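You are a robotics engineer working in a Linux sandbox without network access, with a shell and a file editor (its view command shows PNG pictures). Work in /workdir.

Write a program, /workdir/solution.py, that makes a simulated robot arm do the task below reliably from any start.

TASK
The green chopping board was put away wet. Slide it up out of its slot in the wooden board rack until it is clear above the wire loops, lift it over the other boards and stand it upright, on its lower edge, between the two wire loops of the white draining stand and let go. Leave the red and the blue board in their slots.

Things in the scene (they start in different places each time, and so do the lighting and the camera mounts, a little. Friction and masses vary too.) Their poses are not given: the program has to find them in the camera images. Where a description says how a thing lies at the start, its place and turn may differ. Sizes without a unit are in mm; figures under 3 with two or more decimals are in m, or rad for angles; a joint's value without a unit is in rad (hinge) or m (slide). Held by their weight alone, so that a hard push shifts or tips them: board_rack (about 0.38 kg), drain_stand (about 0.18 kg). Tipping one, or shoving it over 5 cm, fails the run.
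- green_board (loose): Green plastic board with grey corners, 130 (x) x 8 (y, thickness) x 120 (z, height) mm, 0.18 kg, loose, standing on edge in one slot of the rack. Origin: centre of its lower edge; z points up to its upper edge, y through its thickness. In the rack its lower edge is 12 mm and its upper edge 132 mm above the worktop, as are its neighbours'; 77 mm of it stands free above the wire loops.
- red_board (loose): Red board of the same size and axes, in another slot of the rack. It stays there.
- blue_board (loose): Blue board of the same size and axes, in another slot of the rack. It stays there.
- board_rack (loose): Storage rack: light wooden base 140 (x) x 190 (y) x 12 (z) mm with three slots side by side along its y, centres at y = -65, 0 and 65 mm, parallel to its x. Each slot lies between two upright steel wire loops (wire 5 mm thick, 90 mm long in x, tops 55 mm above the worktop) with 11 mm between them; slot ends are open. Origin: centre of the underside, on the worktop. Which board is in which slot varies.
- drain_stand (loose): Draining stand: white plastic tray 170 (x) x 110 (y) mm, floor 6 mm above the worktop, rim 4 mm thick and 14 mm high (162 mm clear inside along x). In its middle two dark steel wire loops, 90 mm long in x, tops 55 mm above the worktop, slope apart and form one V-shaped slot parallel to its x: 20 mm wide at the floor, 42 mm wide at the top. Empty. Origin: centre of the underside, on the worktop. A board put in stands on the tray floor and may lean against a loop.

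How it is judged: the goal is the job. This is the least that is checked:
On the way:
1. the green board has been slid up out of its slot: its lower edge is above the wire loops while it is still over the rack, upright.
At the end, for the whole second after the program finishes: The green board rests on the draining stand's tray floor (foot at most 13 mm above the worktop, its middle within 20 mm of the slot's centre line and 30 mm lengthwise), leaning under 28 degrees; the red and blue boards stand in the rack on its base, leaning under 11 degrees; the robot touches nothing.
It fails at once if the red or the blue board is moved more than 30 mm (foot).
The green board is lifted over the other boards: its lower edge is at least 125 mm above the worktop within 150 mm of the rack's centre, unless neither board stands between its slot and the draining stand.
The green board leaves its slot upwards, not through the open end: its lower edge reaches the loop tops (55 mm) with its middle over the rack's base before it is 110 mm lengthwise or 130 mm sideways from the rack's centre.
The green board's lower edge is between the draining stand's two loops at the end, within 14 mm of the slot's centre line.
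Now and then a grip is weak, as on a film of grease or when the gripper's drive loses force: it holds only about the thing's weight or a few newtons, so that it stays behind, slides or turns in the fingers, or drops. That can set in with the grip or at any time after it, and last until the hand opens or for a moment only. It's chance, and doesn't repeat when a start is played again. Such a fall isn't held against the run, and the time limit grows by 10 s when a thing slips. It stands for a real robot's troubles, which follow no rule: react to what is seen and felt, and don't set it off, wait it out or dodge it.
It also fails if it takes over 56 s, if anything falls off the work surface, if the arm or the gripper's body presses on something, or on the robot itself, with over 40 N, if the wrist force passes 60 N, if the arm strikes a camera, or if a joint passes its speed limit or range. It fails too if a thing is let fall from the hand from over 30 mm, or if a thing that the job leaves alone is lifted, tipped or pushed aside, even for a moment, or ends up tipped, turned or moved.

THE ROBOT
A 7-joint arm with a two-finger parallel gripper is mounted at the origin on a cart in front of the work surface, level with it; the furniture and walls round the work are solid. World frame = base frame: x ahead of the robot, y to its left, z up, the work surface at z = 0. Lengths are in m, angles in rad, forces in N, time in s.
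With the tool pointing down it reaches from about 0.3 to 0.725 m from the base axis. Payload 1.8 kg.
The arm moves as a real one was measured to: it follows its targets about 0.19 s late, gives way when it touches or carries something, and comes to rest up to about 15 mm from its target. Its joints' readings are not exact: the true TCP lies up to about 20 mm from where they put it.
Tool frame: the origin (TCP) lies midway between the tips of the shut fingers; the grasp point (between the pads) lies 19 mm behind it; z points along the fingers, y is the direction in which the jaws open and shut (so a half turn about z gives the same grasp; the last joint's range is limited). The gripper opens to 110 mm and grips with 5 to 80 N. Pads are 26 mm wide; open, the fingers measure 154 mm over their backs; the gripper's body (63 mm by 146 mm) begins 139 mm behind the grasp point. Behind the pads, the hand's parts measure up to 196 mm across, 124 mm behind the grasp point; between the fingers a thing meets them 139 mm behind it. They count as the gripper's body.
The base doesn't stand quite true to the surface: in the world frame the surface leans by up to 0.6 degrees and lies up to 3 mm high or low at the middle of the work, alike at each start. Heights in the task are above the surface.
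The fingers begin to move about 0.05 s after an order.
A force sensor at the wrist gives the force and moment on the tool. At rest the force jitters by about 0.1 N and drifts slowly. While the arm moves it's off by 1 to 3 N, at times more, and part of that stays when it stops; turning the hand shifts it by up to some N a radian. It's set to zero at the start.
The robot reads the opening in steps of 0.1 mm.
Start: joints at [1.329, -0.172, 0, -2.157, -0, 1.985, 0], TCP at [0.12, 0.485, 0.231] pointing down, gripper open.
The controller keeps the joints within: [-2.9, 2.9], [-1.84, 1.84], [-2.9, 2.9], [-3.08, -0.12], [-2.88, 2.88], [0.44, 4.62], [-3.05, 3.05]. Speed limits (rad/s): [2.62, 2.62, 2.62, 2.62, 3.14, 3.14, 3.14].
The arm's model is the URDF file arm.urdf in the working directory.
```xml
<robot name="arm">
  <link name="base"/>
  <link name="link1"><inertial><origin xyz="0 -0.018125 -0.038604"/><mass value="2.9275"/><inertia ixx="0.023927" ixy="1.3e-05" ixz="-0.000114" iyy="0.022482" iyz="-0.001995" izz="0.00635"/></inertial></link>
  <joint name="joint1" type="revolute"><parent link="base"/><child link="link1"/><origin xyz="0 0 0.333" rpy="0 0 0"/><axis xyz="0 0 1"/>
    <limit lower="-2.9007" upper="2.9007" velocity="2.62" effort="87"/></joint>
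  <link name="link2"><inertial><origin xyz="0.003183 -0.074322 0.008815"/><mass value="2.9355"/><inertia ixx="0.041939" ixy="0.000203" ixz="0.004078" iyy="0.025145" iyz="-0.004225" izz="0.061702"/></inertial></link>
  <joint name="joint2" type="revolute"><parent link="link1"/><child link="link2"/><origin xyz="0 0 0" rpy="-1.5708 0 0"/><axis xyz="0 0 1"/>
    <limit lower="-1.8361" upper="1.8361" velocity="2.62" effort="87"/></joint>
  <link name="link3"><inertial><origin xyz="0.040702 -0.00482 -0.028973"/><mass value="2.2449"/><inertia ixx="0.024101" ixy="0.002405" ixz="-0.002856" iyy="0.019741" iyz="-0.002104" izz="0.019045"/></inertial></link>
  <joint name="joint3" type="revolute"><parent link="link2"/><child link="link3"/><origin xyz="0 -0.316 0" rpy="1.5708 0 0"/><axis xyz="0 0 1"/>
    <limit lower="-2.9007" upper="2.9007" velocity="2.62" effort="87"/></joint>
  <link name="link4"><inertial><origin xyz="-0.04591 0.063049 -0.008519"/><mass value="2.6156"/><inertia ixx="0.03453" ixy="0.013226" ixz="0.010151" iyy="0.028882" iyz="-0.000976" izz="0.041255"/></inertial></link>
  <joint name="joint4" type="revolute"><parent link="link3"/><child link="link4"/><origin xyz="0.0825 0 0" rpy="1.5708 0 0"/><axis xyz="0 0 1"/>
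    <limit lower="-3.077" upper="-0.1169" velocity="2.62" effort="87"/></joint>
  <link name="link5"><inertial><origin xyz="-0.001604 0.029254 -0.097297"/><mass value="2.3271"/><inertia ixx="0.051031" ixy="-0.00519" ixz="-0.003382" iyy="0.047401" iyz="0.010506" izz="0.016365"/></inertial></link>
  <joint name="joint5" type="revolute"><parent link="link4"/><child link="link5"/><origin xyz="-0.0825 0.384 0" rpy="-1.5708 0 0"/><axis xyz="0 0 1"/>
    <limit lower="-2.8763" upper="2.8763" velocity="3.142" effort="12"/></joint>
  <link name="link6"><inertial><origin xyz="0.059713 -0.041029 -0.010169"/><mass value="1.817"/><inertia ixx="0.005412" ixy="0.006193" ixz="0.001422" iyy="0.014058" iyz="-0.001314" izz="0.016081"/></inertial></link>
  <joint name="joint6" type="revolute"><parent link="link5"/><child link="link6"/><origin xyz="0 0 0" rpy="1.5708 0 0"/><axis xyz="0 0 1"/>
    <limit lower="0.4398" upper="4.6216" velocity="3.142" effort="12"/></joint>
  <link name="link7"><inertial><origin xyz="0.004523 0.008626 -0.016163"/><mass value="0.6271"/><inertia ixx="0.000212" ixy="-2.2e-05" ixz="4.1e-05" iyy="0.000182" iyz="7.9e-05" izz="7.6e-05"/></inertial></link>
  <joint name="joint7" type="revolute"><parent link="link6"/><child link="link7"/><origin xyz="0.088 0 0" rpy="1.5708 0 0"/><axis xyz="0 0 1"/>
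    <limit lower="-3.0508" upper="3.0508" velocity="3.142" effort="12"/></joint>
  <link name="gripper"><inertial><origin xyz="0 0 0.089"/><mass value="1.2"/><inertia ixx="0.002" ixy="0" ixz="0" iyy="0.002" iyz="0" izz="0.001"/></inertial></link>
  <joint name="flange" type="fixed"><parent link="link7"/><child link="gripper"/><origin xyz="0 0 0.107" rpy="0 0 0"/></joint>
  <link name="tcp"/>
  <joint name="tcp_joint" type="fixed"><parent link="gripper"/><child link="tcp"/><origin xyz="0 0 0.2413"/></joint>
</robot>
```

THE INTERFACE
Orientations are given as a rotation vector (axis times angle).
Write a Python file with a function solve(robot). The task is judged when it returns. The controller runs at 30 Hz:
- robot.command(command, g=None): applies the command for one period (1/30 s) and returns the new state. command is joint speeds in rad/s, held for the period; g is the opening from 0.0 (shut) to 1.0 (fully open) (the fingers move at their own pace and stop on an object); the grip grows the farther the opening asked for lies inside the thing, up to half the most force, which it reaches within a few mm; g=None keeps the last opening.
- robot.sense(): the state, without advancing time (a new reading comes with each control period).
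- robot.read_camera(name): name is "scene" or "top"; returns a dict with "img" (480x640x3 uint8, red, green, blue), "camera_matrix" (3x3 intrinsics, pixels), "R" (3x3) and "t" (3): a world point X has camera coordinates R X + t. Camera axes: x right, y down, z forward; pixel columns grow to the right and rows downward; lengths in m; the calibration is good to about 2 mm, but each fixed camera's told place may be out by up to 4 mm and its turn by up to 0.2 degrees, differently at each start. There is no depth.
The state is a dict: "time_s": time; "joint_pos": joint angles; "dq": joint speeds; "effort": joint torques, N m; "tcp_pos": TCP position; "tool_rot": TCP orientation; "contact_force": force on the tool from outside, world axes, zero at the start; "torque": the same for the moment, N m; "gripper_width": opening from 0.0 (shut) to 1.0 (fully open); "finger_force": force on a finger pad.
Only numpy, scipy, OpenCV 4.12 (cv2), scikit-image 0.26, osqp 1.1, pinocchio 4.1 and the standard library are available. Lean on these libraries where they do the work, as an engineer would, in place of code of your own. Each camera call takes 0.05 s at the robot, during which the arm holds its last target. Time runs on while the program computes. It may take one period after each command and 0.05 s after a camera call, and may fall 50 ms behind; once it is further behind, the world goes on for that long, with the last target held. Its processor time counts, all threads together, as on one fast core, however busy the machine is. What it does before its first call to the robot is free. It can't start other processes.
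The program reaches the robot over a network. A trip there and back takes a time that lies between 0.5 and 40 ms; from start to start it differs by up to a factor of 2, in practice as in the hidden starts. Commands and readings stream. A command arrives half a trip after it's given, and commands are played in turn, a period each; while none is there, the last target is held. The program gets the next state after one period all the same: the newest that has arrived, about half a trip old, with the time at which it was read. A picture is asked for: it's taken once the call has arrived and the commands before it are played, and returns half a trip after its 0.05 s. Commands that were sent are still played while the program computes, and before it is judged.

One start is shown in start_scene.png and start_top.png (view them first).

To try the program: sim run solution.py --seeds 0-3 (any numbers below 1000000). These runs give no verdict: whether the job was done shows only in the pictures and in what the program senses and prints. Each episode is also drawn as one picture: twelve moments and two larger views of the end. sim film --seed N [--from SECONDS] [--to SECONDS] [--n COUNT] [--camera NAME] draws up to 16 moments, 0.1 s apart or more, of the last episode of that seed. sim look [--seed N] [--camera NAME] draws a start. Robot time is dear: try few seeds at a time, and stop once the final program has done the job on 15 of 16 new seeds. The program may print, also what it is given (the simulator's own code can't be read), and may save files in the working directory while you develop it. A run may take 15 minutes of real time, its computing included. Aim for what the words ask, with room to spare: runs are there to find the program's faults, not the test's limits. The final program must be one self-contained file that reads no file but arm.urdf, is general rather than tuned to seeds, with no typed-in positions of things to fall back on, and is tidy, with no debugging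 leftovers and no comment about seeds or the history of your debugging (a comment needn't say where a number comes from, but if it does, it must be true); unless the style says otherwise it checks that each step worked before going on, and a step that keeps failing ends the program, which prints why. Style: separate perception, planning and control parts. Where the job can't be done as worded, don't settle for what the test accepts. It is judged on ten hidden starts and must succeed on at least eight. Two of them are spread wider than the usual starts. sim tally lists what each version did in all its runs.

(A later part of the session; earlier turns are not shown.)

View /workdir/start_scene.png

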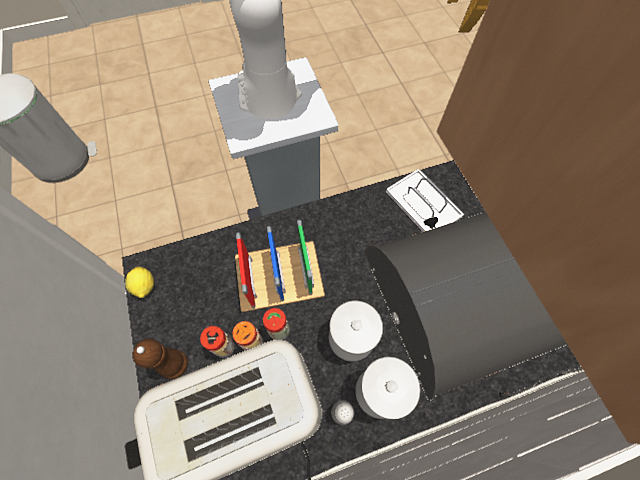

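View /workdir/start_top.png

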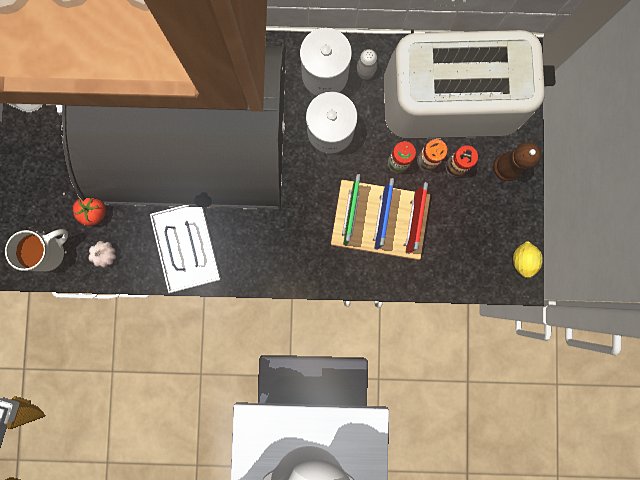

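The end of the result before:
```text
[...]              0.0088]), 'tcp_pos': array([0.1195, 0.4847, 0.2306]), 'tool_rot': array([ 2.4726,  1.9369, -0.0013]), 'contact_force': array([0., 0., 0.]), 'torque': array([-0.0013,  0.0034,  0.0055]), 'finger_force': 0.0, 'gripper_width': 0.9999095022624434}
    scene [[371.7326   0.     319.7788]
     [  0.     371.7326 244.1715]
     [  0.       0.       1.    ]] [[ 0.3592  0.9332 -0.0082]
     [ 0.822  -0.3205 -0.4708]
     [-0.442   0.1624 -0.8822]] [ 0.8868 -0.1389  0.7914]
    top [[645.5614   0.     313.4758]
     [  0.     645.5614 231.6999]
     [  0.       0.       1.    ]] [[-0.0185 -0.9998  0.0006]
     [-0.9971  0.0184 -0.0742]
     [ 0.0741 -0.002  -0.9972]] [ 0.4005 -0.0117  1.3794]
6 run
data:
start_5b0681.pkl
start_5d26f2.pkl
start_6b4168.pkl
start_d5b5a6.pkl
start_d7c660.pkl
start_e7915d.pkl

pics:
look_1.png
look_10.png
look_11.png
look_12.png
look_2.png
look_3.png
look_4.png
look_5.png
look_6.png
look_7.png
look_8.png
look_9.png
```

```bash
cd /workdir; i=0; for k in d5b5a6 5d26f2 d7c660 5b0681 6b4168 e7915d; do mv data/start_$k.pkl data/s$i.pkl; i=$((i+1)); done
cat > /tmp/v.py <<'E'
import pickle,numpy as np,cv2
np.set_printoptions(precision=3,suppress=True)
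def ray(c,u,v):
    R=np.array(c['R']);return -R.T@c['t'],R.T@np.linalg.solve(c['camera_matrix'],[u,v,1])
def bp(c,u,v,z):
    o,d=ray(c,u,v);return o+d*(z-o[2])/d[2]
def tri(d,a,b):
    A=0;B=0
    for c,p in((d['top'],a),(d['scene'],b)):
        o,r=ray(c,*p);r/=np.linalg.norm(r);M=np.eye(3)-np.outer(r,r);A=A+M;B=B+M@o
    return np.linalg.solve(A,B)
d,_=pickle.load(open('data/s0.pkl','rb'))
cv2.imwrite('/tmp/a.png',cv2.resize(np.hstack([d['top']['img'],d['scene']['img']]),None,fx=1.5,fy=1.5)[...,::-1])
d,_=pickle.load(open('data/s1.pkl','rb'))
print('stand',bp(d['top'],229,240,.01),'rack',bp(d['top'],393,218,.012),'edge',bp(d['top'],300,288,0),'fridge',bp(d['top'],532,270,0))
print('knob',tri(d,(187,193),(420,216)),'spice',tri(d,(387,137),(265,318)),'pepper',tri(d,(516,132),(124,358)),'jar',tri(d,(312,103),(348,320)))
print('cab',tri(d,(241,108),(418,108)),[bp(d['top'],241,108,z) for z in(.4,.5,.6)],[bp(d['scene'],418,108,z) for z in(.4,.5,.6)])
rows=[]
for i in (1,2,4):
    d,_=pickle.load(open(f'data/s{i}.pkl','rb'))
    r=[]
    for n in('top','scene'):
        c=d[n]
        for X in([.5,-.18,.05],[.47,.24,0.02]):
            p=c['camera_matrix']@(c['R']@np.array(X)+c['t']);p=p[:2]/p[2]
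            r.append(cv2.resize(cv2.getRectSubPix(c['img'],(161,161),tuple(np.round(p))),None,fx=3,fy=3,interpolation=0))
    rows.append(np.hstack(r))
cv2.imwrite('/tmp/b.png',np.vstack(rows)[...,::-1])
E
python3 /tmp/v.py
```

View /tmp/b.png

```text
stand [0.467 0.157 0.01 ] rack [ 0.506 -0.185  0.012] edge [0.364 0.012 0.   ] fridge [ 0.392 -0.475  0.   ]
knob [0.559 0.229 0.078] spice [ 0.662 -0.169  0.087] pepper [ 0.658 -0.41   0.138] jar [ 0.728 -0.022  0.103]
cab [0.628 0.077 0.495] [array([0.651, 0.088, 0.4  ]), array([0.627, 0.077, 0.5  ]), array([0.603, 0.067, 0.6  ])] [array([0.542, 0.147, 0.4  ]), array([0.632, 0.072, 0.5  ]), array([ 0.722, -0.003,  0.6  ])]
```

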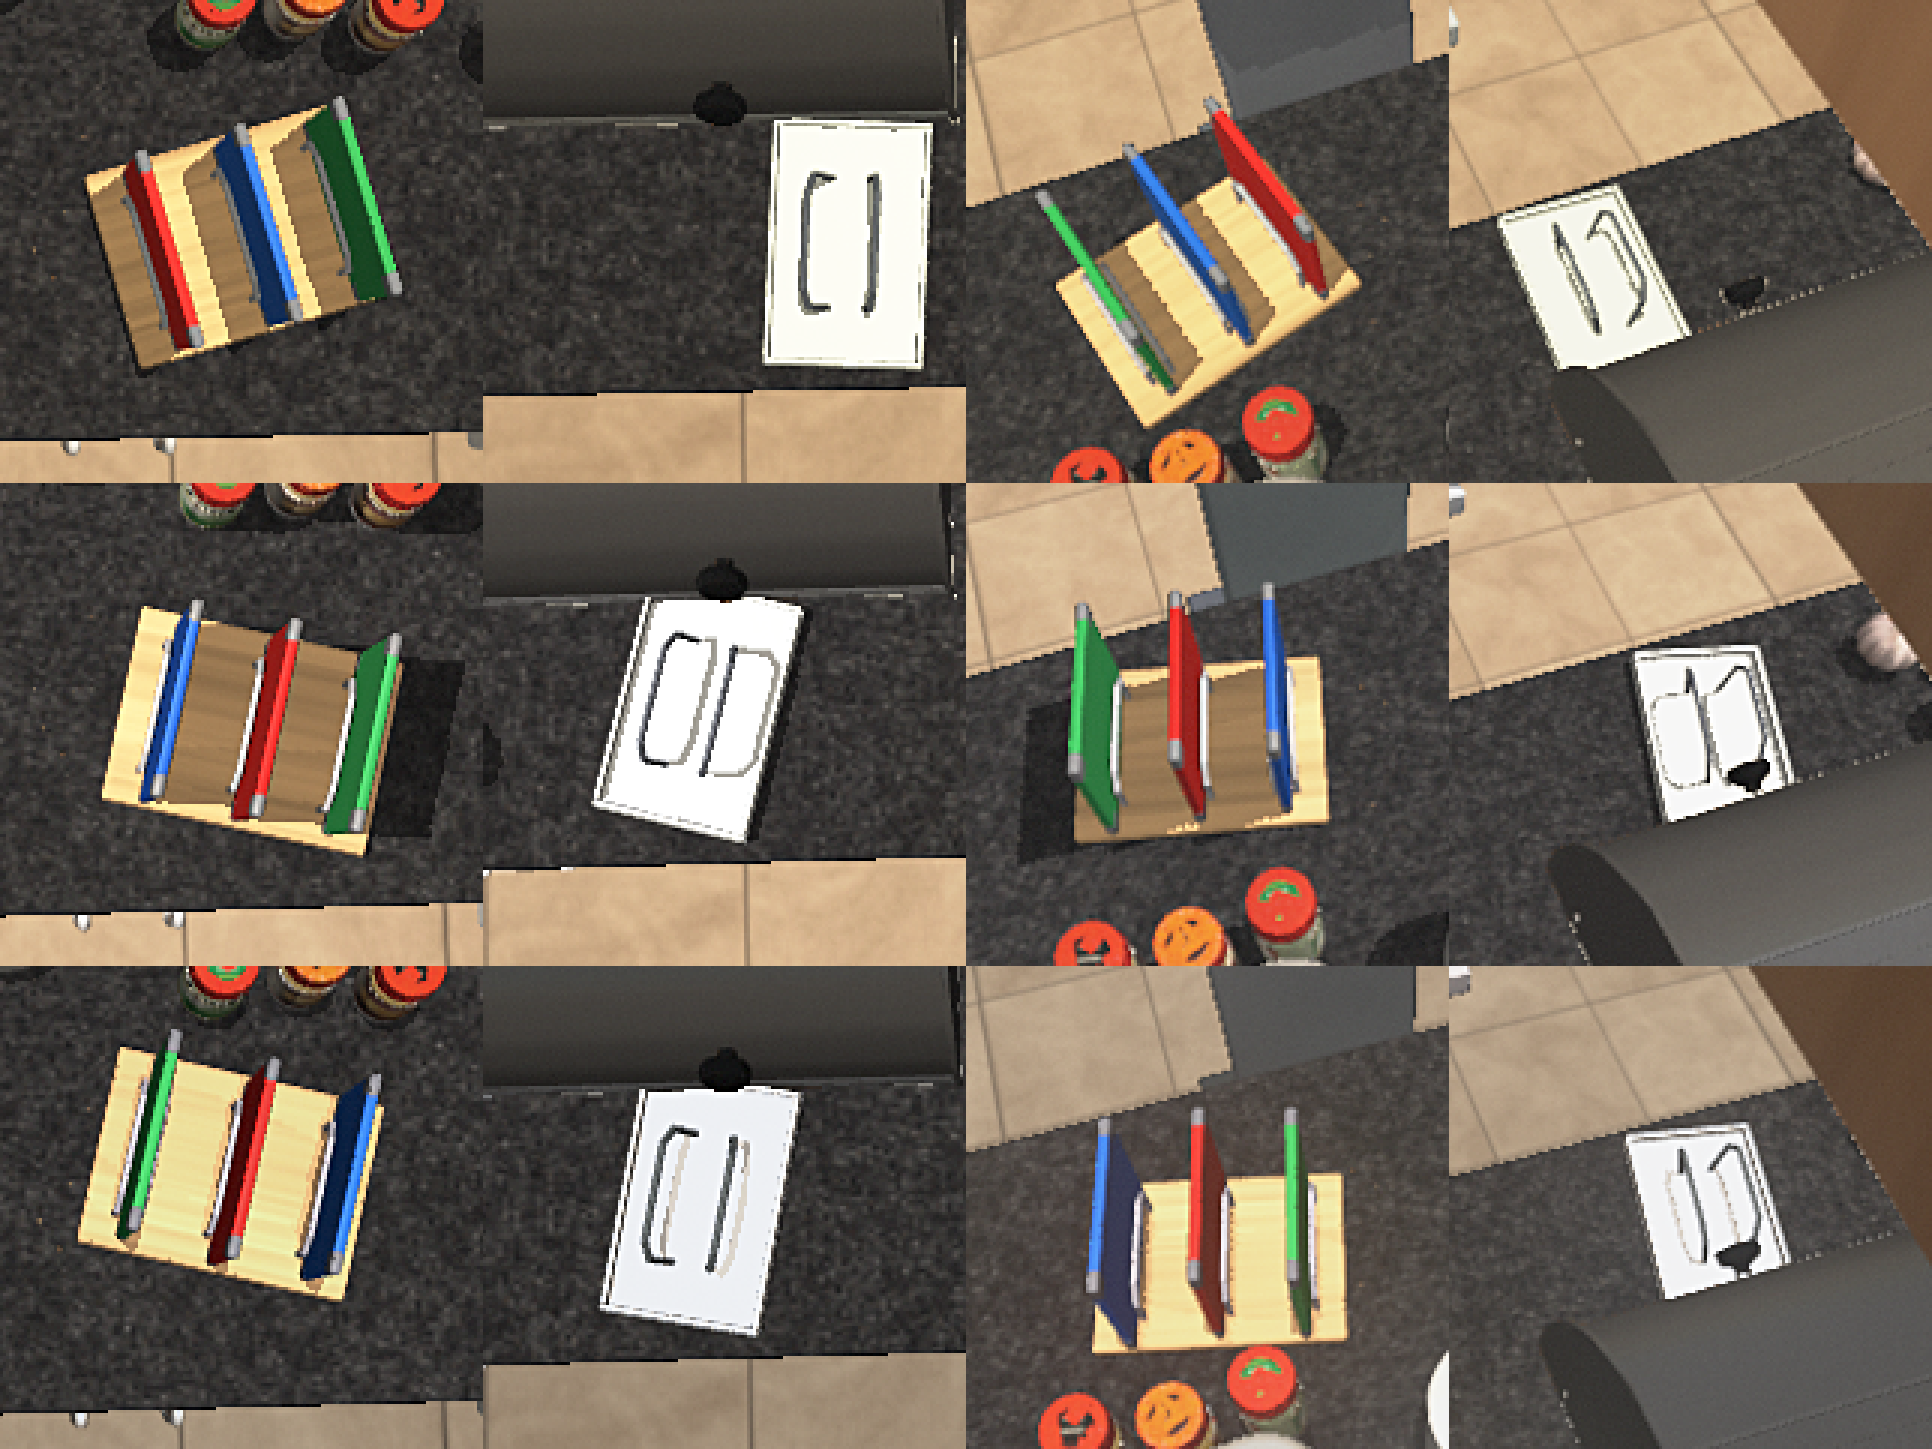

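```bash
cd /workdir; cat > exp1.py <<'E'
import numpy as np, pickle, pinocchio as pin
m=pin.buildModelFromUrdf('arm.urdf');D=m.createData();F=m.getFrameId('tcp')
def fk(q):
    pin.framesForwardKinematics(m,D,q);return D.oMf[F].copy()
def Rd(y):
    c,s=np.cos(y),np.sin(y);return np.array([[c,s,0],[s,-c,0],[0,0,-1]])
def ik(q,p,R):
    q=q.copy()
    for i in range(4):
        T=fk(q);J=pin.computeFrameJacobian(m,D,q,F,pin.LOCAL_WORLD_ALIGNED)
        e=np.r_[p-T.translation,pin.log3(R@T.rotation.T)]
        k=[0,1,3,4,5,6];q[k]+=np.linalg.solve(J[:,k],e)
    return q
def solve(robot):
    s=robot.sense();q=s['joint_pos'].copy();cur=np.r_[s['tcp_pos'],1.329];log=[];pics=[]
    def step(x,g=None):
        nonlocal q
        n=ik(q,x[:3],Rd(x[3]));s=robot.command((n-q)*30,g);q=n;log.append((x.copy(),q.copy(),s));return s
    def go(x,T,g=None,w=30):
        nonlocal cur
        x=np.array(x);N=int(T*30)
        for i in range(1,N+1):
            u=i/N;step(cur+(x-cur)*u**3*(10-15*u+6*u*u),g)
        cur=x
        for i in range(w):s=step(x)
        print(x,np.round((s['tcp_pos']-x[:3])*1000,1),np.round(s['joint_pos']-q,4),np.round(s['contact_force'],2),s['gripper_width'])
    def snap(): pics.append(({n:robot.read_camera(n) for n in('scene','top')},robot.sense()))
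    go([.45,.2,.27,0],2,.39,0);go([.5,-.18,.2,0],2);snap()
    go([.5,-.18,.165,0],1);snap()
    go([.5,-.18,.165,0],.5,0);snap()
    for i in range(1,5):go([.5,-.18+.002*i,.165,0],.1,.39,15)
    go([.5,-.18,.25,0],1);go([.46,.22,.25,0],2);snap();go([.46,.22,.13,0],1.5,.07);snap()
    pickle.dump((log,pics),open('data/e1.pkl','wb'))
E
sim run exp1.py --seeds 4; cat > /tmp/v.py <<'E'
import pickle,numpy as np,cv2
log,pics=pickle.load(open('data/e1.pkl','rb'))
rows=[]
for n in('scene','top'):
    r=[]
    for d,s in pics:
        c=d[n];p=c['camera_matrix']@(c['R']@s['tcp_pos']+c['t']);p=p[:2]/p[2]
        im=cv2.resize(cv2.getRectSubPix(c['img'],(201,201),tuple(np.round(p))),None,fx=3,fy=3,interpolation=0);cv2.circle(im,(301,301),3,(255,0,255));r.append(im)
    rows+=r
cv2.imwrite('/tmp/b.png',np.vstack([np.hstack(rows[:3]),np.hstack(rows[3:6]),np.hstack(rows[7:])])[...,::-1])
E
python3 /tmp/v.py; python3 -c "import matplotlib"
```

View /tmp/b.png

```text
seed 4: stopped at 2.00 s: the program stopped with an error, or used up its computing time (2.0 s)
  peaks (forces smoothed over 0.04 s; joint_speed as a share of its limit): {'wrist_N': 1.33, 'joint_speed': 0.35}
  printed:
    Traceback (most recent call last):
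      File "/workdir/exp1.py", line 28, in solve
        go([.45,.2,.27,0],2,.39,0);go([.5,-.18,.2,0],2);snap()
        ~~^^^^^^^^^^^^^^^^^^^^^^^^
      File "/workdir/exp1.py", line 26, in go
        print(x,np.round((s['tcp_pos']-x[:3])*1000,1),np.round(s['joint_pos']-q,4),np.round(s['contact_force'],2),s['gripper_width'])
                          ^
    UnboundLocalError: cannot access local variable 's' where it is not associated with a value
seed 4 drawn, picture: /workdir/pics/film_7_4.png
1 run
Traceback (most recent call last):
  File "/tmp/v.py", line 2, in <module>
    log,pics=pickle.load(open('data/e1.pkl','rb'))
                         ~~~~^^^^^^^^^^^^^^^^^^^^
FileNotFoundError: [Errno 2] No such file or directory: 'data/e1.pkl'
Traceback (most recent call last):
  File "<string>", line 1, in <module>
    import matplotlib
ModuleNotFoundError: No module named 'matplotlib'
```

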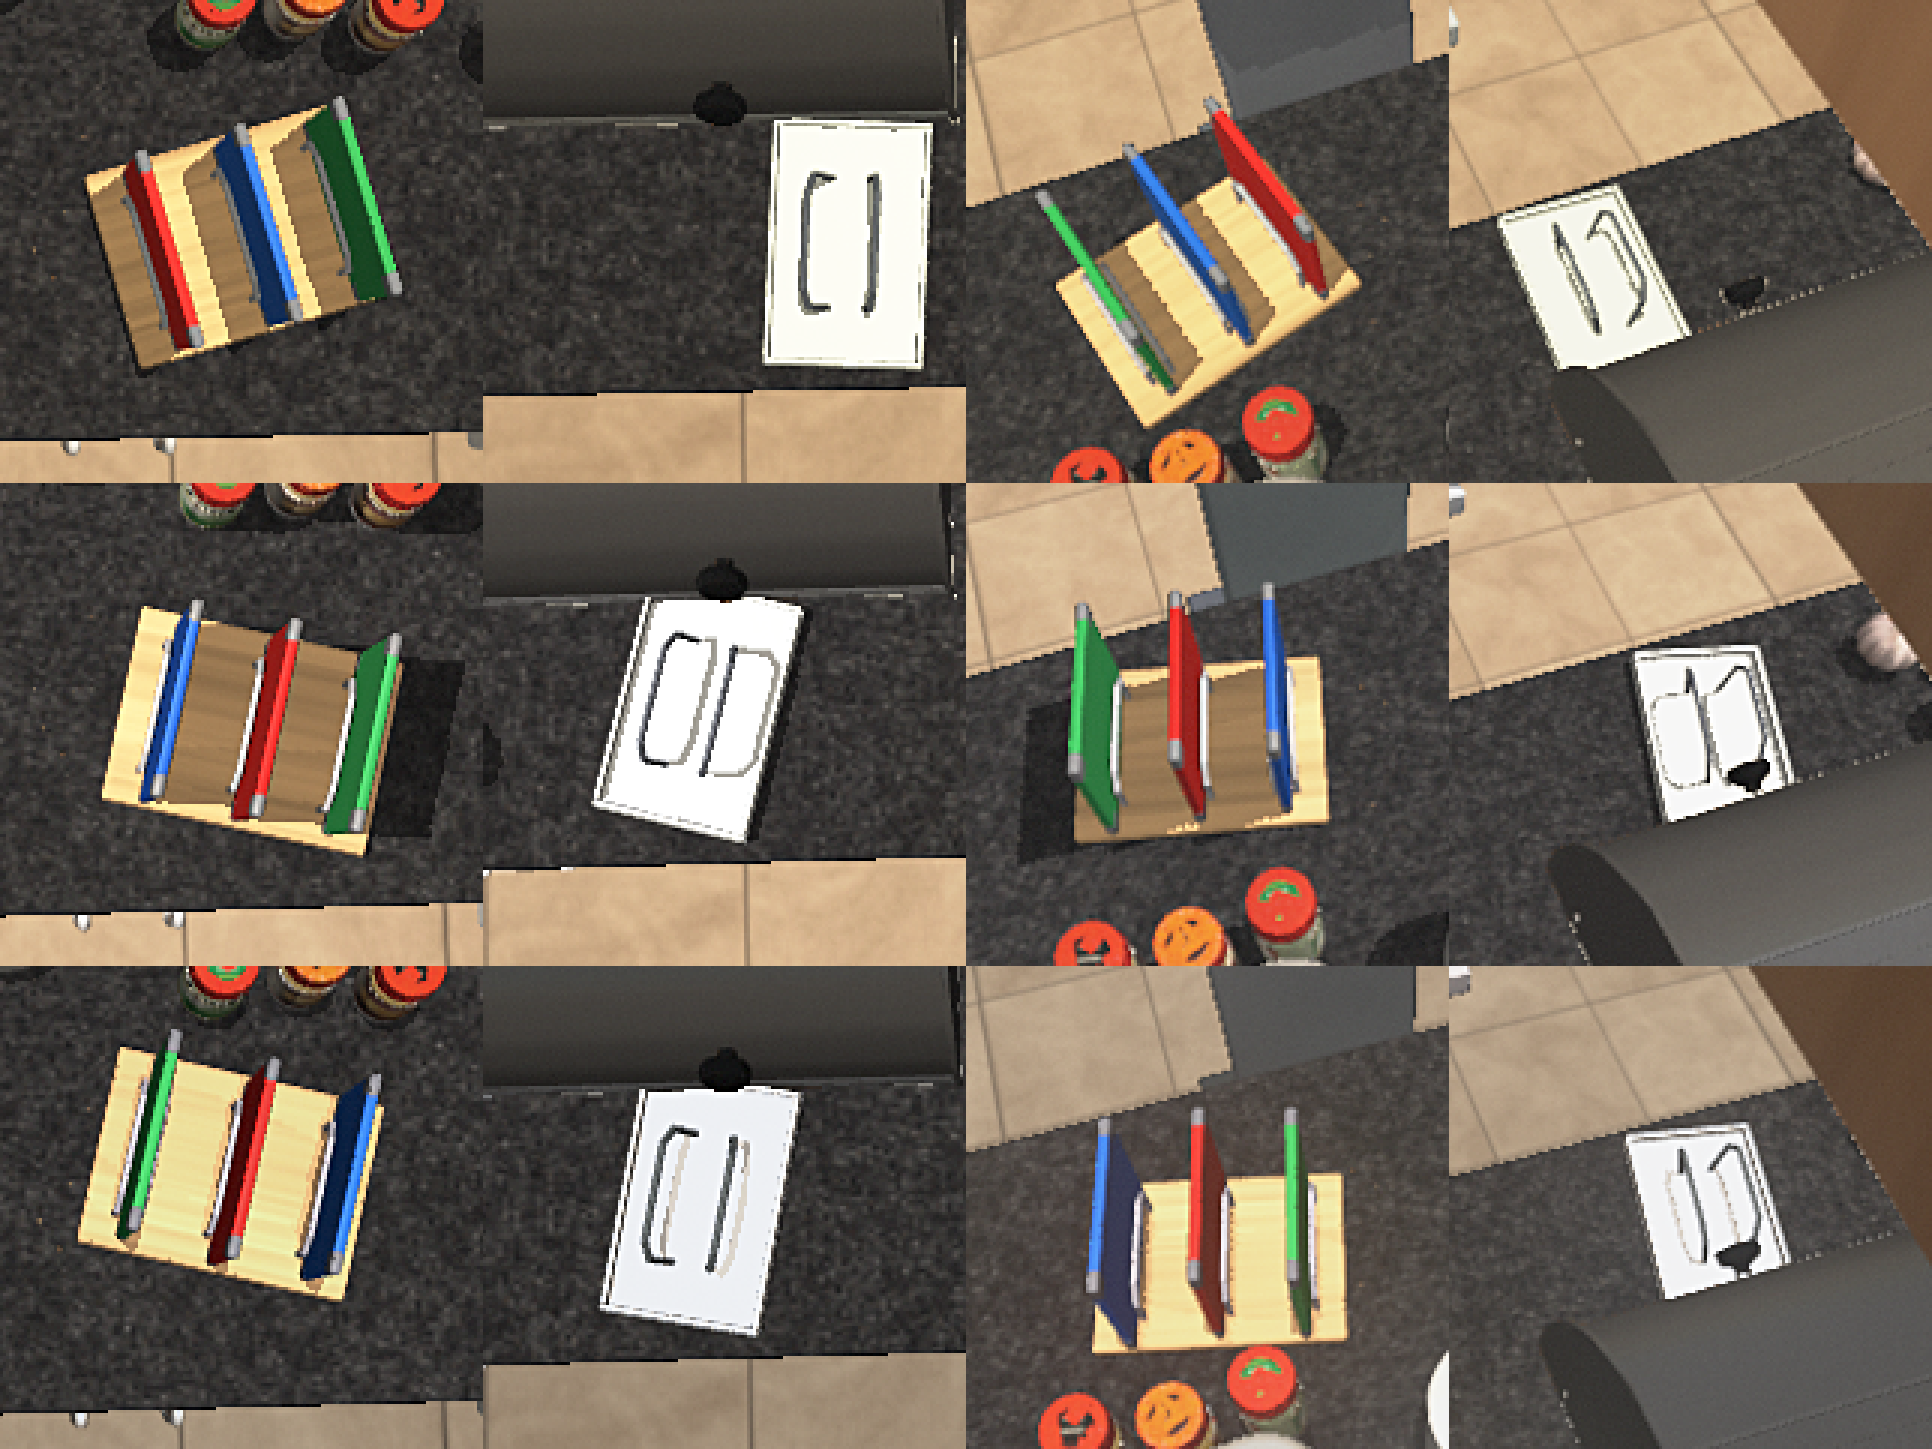

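```bash
cd /workdir; sed -i 's/2,.39,0)/2,.39,1)/' exp1.py; sim run exp1.py --seeds 4; python3 /tmp/v.py
```

View /tmp/b.png

```text
seed 4: ran (20.48 s)
  peaks (forces smoothed over 0.04 s; joint_speed as a share of its limit): {'wrist_N': 1.4, 'joint_speed': 0.35}
  printed:
    [0.45 0.2  0.27 0.  ] [-3.  -1.8 -4.7] [ 0.0129 -0.0256 -0.0147 -0.042   0.      0.0326 -0.0333] [0.54 1.9  0.33] 0.38961990950226244
    [ 0.5  -0.18  0.2   0.  ] [-6.4  3.7 -2.4] [ 0.0114 -0.0119 -0.0091 -0.0184  0.     -0.0014  0.0161] [ 0.32  2.52 -0.04] 0.38961990950226244
    [ 0.5   -0.18   0.165  0.   ] [-2.4  2.2 -0. ] [ 0.0114  0.0035 -0.0091  0.0073  0.     -0.0172  0.0161] [0.31 2.25 0.33] 0.38961990950226244
    [ 0.5   -0.18   0.165  0.   ] [-2.4  2.2 -0. ] [ 0.0114  0.0035 -0.0091  0.0073  0.     -0.0172  0.0161] [0.41 2.21 0.26] 0.004597285067873303
    [ 0.5   -0.178  0.165  0.   ] [-2.1  1.2 -0. ] [ 0.0078  0.0055 -0.0071  0.0097  0.     -0.0176  0.0125] [0.3  2.21 0.32] 0.38961990950226244
    [ 0.5   -0.176  0.165  0.   ] [-1.7  0.3 -0.1] [ 0.0043  0.0074 -0.0049  0.0119  0.     -0.018   0.009 ] [0.3  2.31 0.14] 0.38961990950226244
    [ 0.5   -0.174  0.165  0.   ] [-1.8 -0.4 -0.5] [ 0.0007  0.0093 -0.0026  0.0133  0.     -0.0184  0.0054] [0.22 2.35 0.16] 0.38961990950226244
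    [ 0.5   -0.172  0.165  0.   ] [-1.8 -1.2 -0.8] [-0.0028  0.0112 -0.0004  0.0147  0.     -0.0187  0.0019] [0.14 2.47 0.17] 0.38961990950226244
    [ 0.5  -0.18  0.25  0.  ] [ 2.8  2.  -4. ] [ 0.0057 -0.0027 -0.0004 -0.0158  0.      0.0235  0.0161] [0.15 2.46 0.14] 0.38961990950226244
    [0.46 0.22 0.25 0.  ] [-4.1 -3.7 -3.4] [-0.0145 -0.014   0.0119 -0.0238  0.      0.0096 -0.017 ] [0.05 2.32 0.14] 0.38961990950226244
    [0.46 0.22 0.13 0.  ] [-2.5 -2.7 -0.1] [-0.0145  0.0029  0.0119  0.0067  0.     -0.0182 -0.017 ] [0.41 2.33 0.06] 0.07010859728506787
seed 4 drawn, picture: /workdir/pics/film_8_4.png
1 run
```

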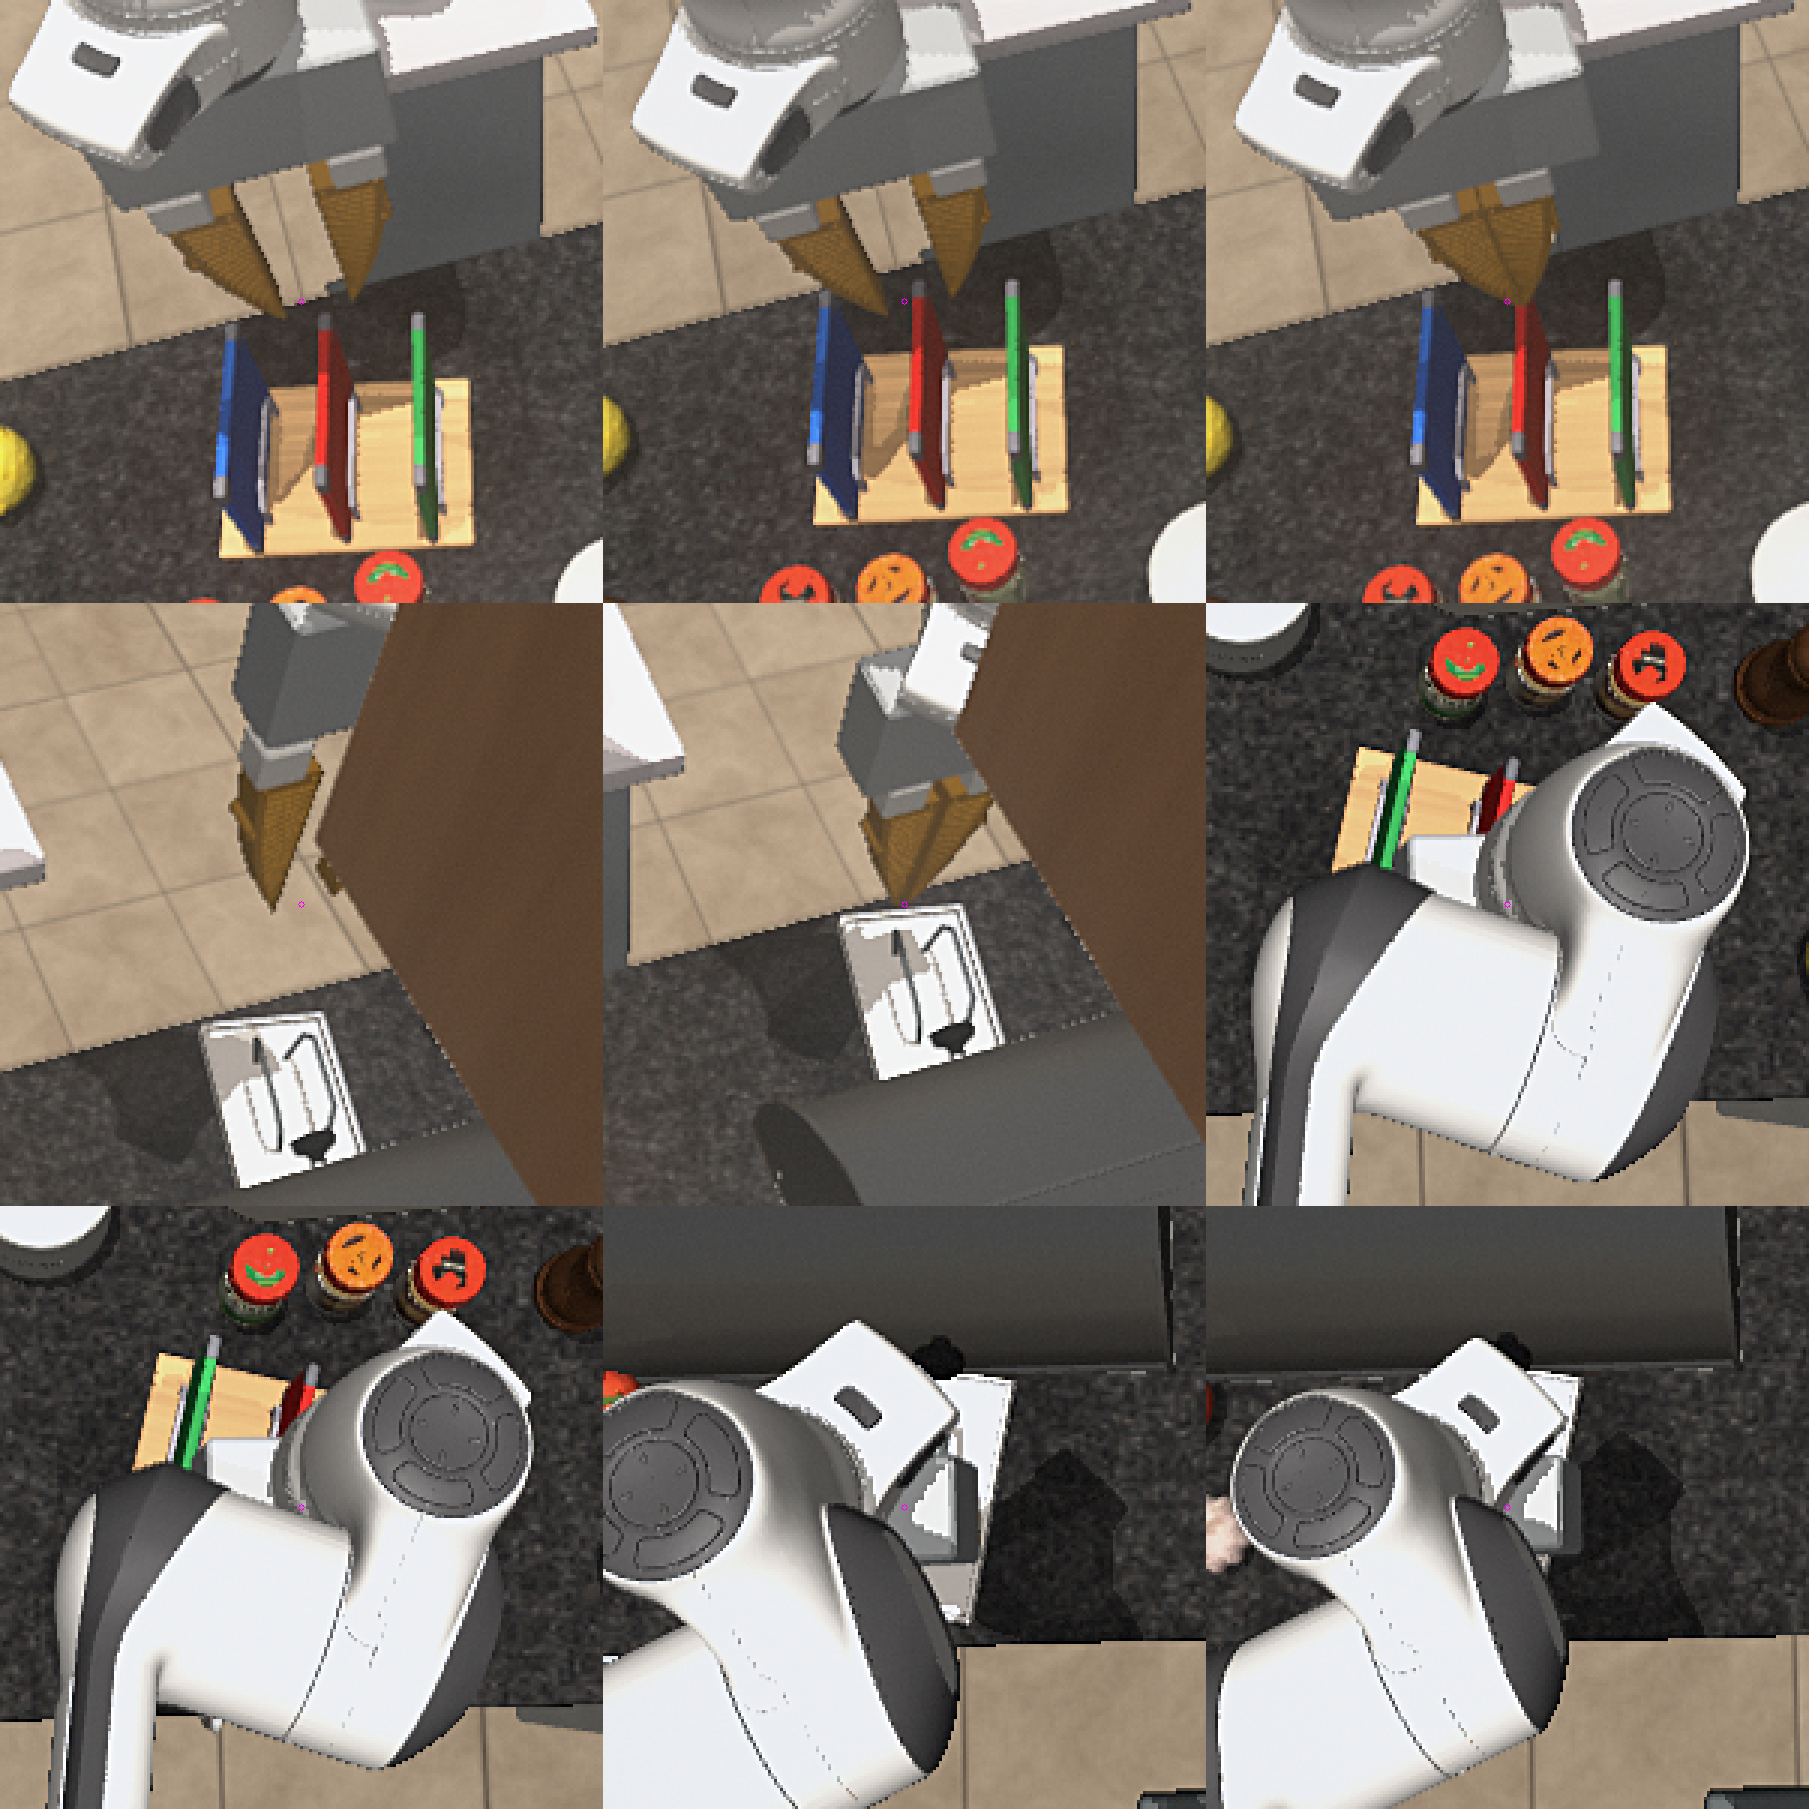

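```bash
cd /workdir; cat > /tmp/id.py <<'E'
import pickle,numpy as np,pinocchio as pin,sys
sys.path.insert(0,'.')
from exp1 import *
np.set_printoptions(precision=3,suppress=True,linewidth=200)
log,pics=pickle.load(open('data/e1.pkl','rb'))
A=[];b=[]
for i,(x,q,s) in enumerate(log):
    qm=s['joint_pos'];tau=s['effort']-pin.computeGeneralizedGravity(m,D,qm)
    if i%6==0 and i<260:print(i,round(s['time_s'],3),(q-qm)*1000//1,tau.round(2),s['contact_force'].round(2),round(s['gripper_width']*110,1))
    J=pin.computeFrameJacobian(m,D,qm,F,pin.LOCAL_WORLD_ALIGNED)
for off in (0,.1,.2413):
  for lag in (0,1,2,3):
    A=[];b=[]
    for i,(x,q,s) in enumerate(log):
        if i<4:continue
        q=log[i-lag][1];qm=s['joint_pos'];tau=s['effort']-pin.computeGeneralizedGravity(m,D,qm)
        J=pin.computeFrameJacobian(m,D,qm,F,pin.LOCAL_WORLD_ALIGNED).copy();J[:3]-=pin.skew(np.array([0,0,off]))@J[3:]
        e=q-qm;v=-s['dq']
        A.append(np.c_[np.diag(e),J[:3].T@J[:3]@e,J[3:].T@J[3:]@e,np.diag(v),J[:3].T@J[:3]@v,J[3:].T@J[3:]@v,np.eye(7)]);b.append(tau)
    A=np.vstack(A);b=np.hstack(b);w=np.linalg.lstsq(A,b,rcond=None)[0];print(off,lag,np.std(A@w-b).round(3),w.round(1))
c=pics[1][0]['scene']['img']
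E
python3 /tmp/id.py
```

```text
0 0.025 [-1. -2. -1. -2. -1.  1.  0.] [-0.18 -0.05 -0.24  0.12  0.03 -0.02 -0.01] [ 0.02  0.03 -0.01] 110.0
6 0.225 [-11. -10.   0.  -9.  -1.   0.   7.] [-0.61 -0.24 -0.57  0.01  0.02 -0.01  0.09] [ 0.06 -0.01  0.14] 61.3
12 0.425 [-51. -44.   0. -37.  -1.  -4.  36.] [-2.23 -1.75 -1.99 -0.17 -0.02 -0.17  0.45] [-0.92  1.    0.14] 43.1
18 0.625 [-104.  -88.    0.  -68.   -1.  -15.   64.] [-2.82 -2.94 -2.71  0.09 -0.12 -0.51  0.46] [-0.87  0.7   0.04] 42.9
24 0.825 [-156. -100.    3.  -69.   -1.  -27.   83.] [-2.64 -2.47 -2.5   0.14 -0.18 -0.62  0.47] [0.3  0.65 1.75] 42.9
30 1.025 [-190.  -66.    8.  -35.   -1.  -29.   93.] [-1.83 -1.33 -1.68  0.05 -0.21 -0.58  0.48] [-0.83  1.46  0.32] 42.9
36 1.225 [-186.   -7.   13.   18.   -1.  -29.   99.] [-0.78 -0.56 -0.79  0.2  -0.16 -0.58  0.47] [0.59 1.14 0.27] 42.9
42 1.425 [-147.   46.   14.   74.   -1.  -39.   99.] [ 0.24  0.13  0.11  2.28 -0.05 -0.54  0.44] [ 2.39  0.65 -1.02] 42.9
48 1.625 [-92.  72.  14.  94.  -1. -42.  85.] [ 0.78  0.94  0.85  1.66  0.06 -0.56  0.41] [0.19 0.06 0.34] 42.9
54 1.825 [-43.  54.  14.  72.  -1. -38.  58.] [ 0.86  0.2   1.32  1.41  0.15 -0.62  0.39] [ 1.44  1.47 -0.02] 42.9
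60 2.025 [-13.  25.  14.  41.  -1. -33.  33.] [ 0.46 -0.43  1.31  1.62  0.17 -0.6   0.38] [0.54 1.9  0.33] 42.9
66 2.225 [-17.  11.  13.  26.  -1. -28.  15.] [-0.53 -0.18  0.47  1.78  0.12 -0.55  0.39] [0.18 2.55 0.13] 42.9
72 2.425 [-50.  -3.  12.   2.  -1. -17. -24.] [-1.84 -0.15 -0.57  1.07 -0.1  -0.53  0.08] [-0.02  2.88 -0.05] 42.9
78 2.625 [-100.  -25.   12.  -38.    0.    3.  -95.] [-2.61 -0.53 -1.39 -0.61 -0.36 -0.48 -0.47] [-0.06  3.51  1.14] 42.9
84 2.825 [-144.  -37.   12.  -63.   -1.   31. -146.] [-2.46 -1.78 -1.62 -0.31 -0.41  0.4  -0.45] [0.46 3.6  0.63] 42.9
90 3.025 [-166.  -17.   12.  -50.   -1.   52. -172.] [-1.72 -1.3  -1.31 -0.16 -0.39  0.63 -0.43] [ 0.09  3.18 -0.91] 42.9
96 3.225 [-159.   29.   12.   -7.   -1.   52. -168.] [-0.77  0.61 -0.66  0.09 -0.33  0.63 -0.4 ] [ 2.01  3.16 -0.55] 42.9
102 3.425 [-127.   71.   12.   38.   -1.   39. -137.] [ 0.04  1.12  0.09  0.84 -0.24  0.53 -0.37] [ 3.34  1.11 -0.36] 42.9
108 3.625 [-84.  79.  12.  68.  -1.  16. -94.] [ 0.55  0.04  0.75  2.16 -0.15  0.66 -0.36] [-0.29  2.77 -0.41] 42.9
114 3.825 [-43.  54.  12.  56.  -1.   4. -52.] [ 0.76 -0.49  1.22  1.79 -0.07  0.59 -0.36] [ 0.33  0.97 -0.02] 42.9
120 4.025 [-16.  24.  12.  31.  -1.   1. -23.] [ 0.52 -0.61  1.3   1.68 -0.05  0.58 -0.37] [ 0.33  1.56 -0.71] 42.9
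126 4.225 [-12.  12.  11.  20.  -1.   1. -17.] [-0.31 -0.12  0.64  1.68 -0.08  0.49 -0.39] [ 0.76  2.26 -0.03] 42.9
132 4.425 [-12.  11.   9.  18.   0.   1. -17.] [-0.53  0.11  0.35  1.62 -0.08  0.46 -0.36] [0.42 2.45 0.15] 42.9
138 4.625 [-12.  11.   9.  18.  -1.   1. -17.] [-0.48  0.09  0.41  1.66 -0.09  0.47 -0.37] [ 0.25  2.42 -0.11] 42.9
144 4.825 [-12.  11.   9.  18.  -1.   1. -17.] [-0.48  0.1   0.41  1.66 -0.08  0.47 -0.37] [0.32 2.44 0.03] 42.9
150 5.025 [-12.  11.   9.  18.  -1.   1. -17.] [-0.48  0.09  0.42  1.66 -0.09  0.48 -0.37] [ 0.32  2.52 -0.04] 42.9
156 5.375 [-12.  13.   9.  15.  -1.   6. -17.] [-0.49  0.18  0.42  1.58 -0.09  0.49 -0.37] [ 0.29  2.53 -0.02] 42.9
162 5.575 [-12.  20.   9.   0.  -1.  28. -17.] [-0.5   0.93  0.41  0.54 -0.09  0.64 -0.36] [0.37 2.59 0.17] 42.9
168 5.775 [-12.  20.   9. -19.  -1.  48. -17.] [-0.5   1.11  0.39 -0.74 -0.1   0.56 -0.36] [0.08 2.05 0.99] 42.9
174 5.975 [-12.  11.   9. -21.  -1.  43. -17.] [-0.51  0.12  0.39 -0.05 -0.1   0.61 -0.36] [ 1.08  1.71 -0.22] 42.9
180 6.175 [-12.   0.   9. -11.   0.  24. -17.] [-0.51 -0.57  0.39  0.49 -0.11  0.67 -0.37] [ 0.54  2.62 -0.84] 42.9
186 6.375 [-12.  -4.   9.  -8.  -1.  18. -17.] [-0.51 -0.19  0.39  0.18 -0.1   0.66 -0.37] [0.17 2.19 0.25] 42.9
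192 6.575 [-12.  -4.   9.  -8.  -1.  17. -17.] [-0.52 -0.17  0.4   0.16 -0.11  0.62 -0.37] [0.32 2.34 0.22] 42.9
198 6.775 [-12.  -4.   9.  -8.  -1.  17. -17.] [-0.5  -0.17  0.4   0.15 -0.11  0.63 -0.37] [0.24 2.26 0.27] 42.9
204 6.975 [-12.  -4.   9.  -8.  -1.  17. -17.] [-0.51 -0.17  0.4   0.16 -0.11  0.63 -0.36] [0.32 2.14 0.33] 42.9
210 7.175 [-12.  -4.   9.  -8.  -1.  17. -17.] [-0.51 -0.17  0.4   0.16 -0.11  0.63 -0.37] [0.31 2.25 0.33] 42.9
216 7.525 [-12.  -4.   9.  -8.  -1.  17. -17.] [-0.51 -0.17  0.4   0.15 -0.1   0.62 -0.36] [0.4  2.17 0.4 ] 10.1
222 7.725 [-12.  -4.   9.  -8.  -1.  17. -17.] [-0.51 -0.17  0.4   0.15 -0.1   0.62 -0.36] [0.33 2.26 0.28] 0.5
228 7.925 [-12.  -4.   9.  -8.  -1.  17. -17.] [-0.51 -0.18  0.4   0.16 -0.11  0.62 -0.37] [0.39 2.21 0.24] 0.5
234 8.125 [-12.  -4.   9.  -8.  -1.  17. -17.] [-0.51 -0.17  0.39  0.15 -0.11  0.62 -0.37] [0.38 2.21 0.33] 0.5
240 8.325 [-12.  -4.   9.  -8.  -1.  17. -17.] [-0.51 -0.17  0.4   0.16 -0.11  0.62 -0.36] [0.37 2.33 0.31] 0.5
246 8.525 [-12.  -4.   9.  -8.  -1.  17. -17.] [-0.51 -0.17  0.4   0.15 -0.11  0.62 -0.36] [0.41 2.28 0.21] 0.5
252 8.725 [-12.  -4.   9.  -8.   0.  17. -17.] [-0.51 -0.17  0.4   0.15 -0.1   0.62 -0.37] [0.39 2.28 0.29] 0.5
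258 9.075 [ -8.  -6.   9. -10.  -1.  17. -13.] [-0.49 -0.17  0.41  0.15 -0.1   0.62 -0.37] [0.38 2.16 0.21] 3.4
0 0 0.256 [  28.1   33.1   61.    17.5 3755.2   20.7   12.9  147.1    0.6    6.3    4.7  -17.5    3.1   13.1    3.9    2.4   22.5   -0.1   -0.    -0.2   -0.1    0.4    0.1    0.    -0. ]
0 1 0.237 [  33.5   40.    62.3   20.3 3452.9   22.1   14.9  187.8    1.1    6.4    6.1  -17.7    4.3   12.2    3.9    2.4   24.5   -0.1   -0.    -0.1   -0.1    0.3    0.1    0.    -0. ]
0 2 0.242 [  37.1   48.1   64.3   21.9 3056.6   22.8   16.2  235.6    1.6    5.9    7.4  -18.7    5.2   10.9    3.6    2.2   24.9   -0.    -0.    -0.    -0.1    0.2    0.1   -0.    -0. ]
0 3 0.283 [  36.1   56.4   67.7   21.5 2680.6   23.1   17.1  277.6    1.1    4.7    8.2  -20.7    5.3    9.5    3.     1.8   21.6   -0.2   -0.     0.1   -0.1    0.1    0.1   -0.    -0. ]
0.1 0 0.217 [  23.3   28.9   62.6   17.2 3007.    22.6   12.4  174.     2.     5.5    4.4   -5.8    3.3    9.5    4.1    2.3   26.4    0.2   -0.    -0.2   -0.1    0.4    0.1    0.1   -0. ]
0.1 1 0.177 [  28.6   34.9   62.5   19.6 2671.9   24.4   13.7  227.6    3.8    5.8    5.9   -5.5    4.4    8.8    4.1    2.3   29.7    0.5   -0.    -0.1   -0.1    0.3    0.1    0.    -0. ]
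0.1 2 0.158 [  33.2   42.1   62.4   20.3 2174.8   25.1   13.7  298.2    6.4    5.5    7.5   -6.2    5.2    7.7    3.7    1.9   31.9    0.8   -0.     0.    -0.1    0.2    0.1    0.    -0. ]
0.1 3 0.191 [  35.2   50.2   63.4   18.4 1589.    25.1   12.7  374.7    8.8    4.7    8.9   -8.7    5.2    6.3    3.     1.4   30.     0.8   -0.     0.1   -0.1    0.1    0.1   -0.    -0. ]
0.2413 0 0.196 [  21.    20.5   62.7   21.1 1145.7   23.1   12.   188.2    3.7    5.1    3.3    3.8    4.2   -1.1    3.8    2.3   28.1    0.7   -0.1   -0.2   -0.1    0.4    0.     0.1   -0. ]
0.2413 1 0.137 [ 26.8  23.4  60.7  24.5 838.3  24.6  12.5 249.6   7.2   5.5   4.6   4.9   5.3  -1.5   3.7   2.1  32.2   1.2  -0.1  -0.1  -0.1   0.3   0.    0.1  -0. ]
0.2413 2 0.066 [ 33.3  26.1  57.4  26.  358.5  24.8  10.8 338.8  12.6   5.6   6.    5.2   6.   -2.1   3.1   1.6  36.    1.9  -0.    0.   -0.1   0.2   0.    0.   -0. ]
0.2413 3 0.06 [  39.1   28.7   53.7   24.3 -277.1   23.7    6.8  455.2   19.4    5.1    7.5    3.3    5.9   -2.5    2.2    0.9   36.8    2.3   -0.     0.2   -0.1    0.1    0.    -0.     0. ]
```

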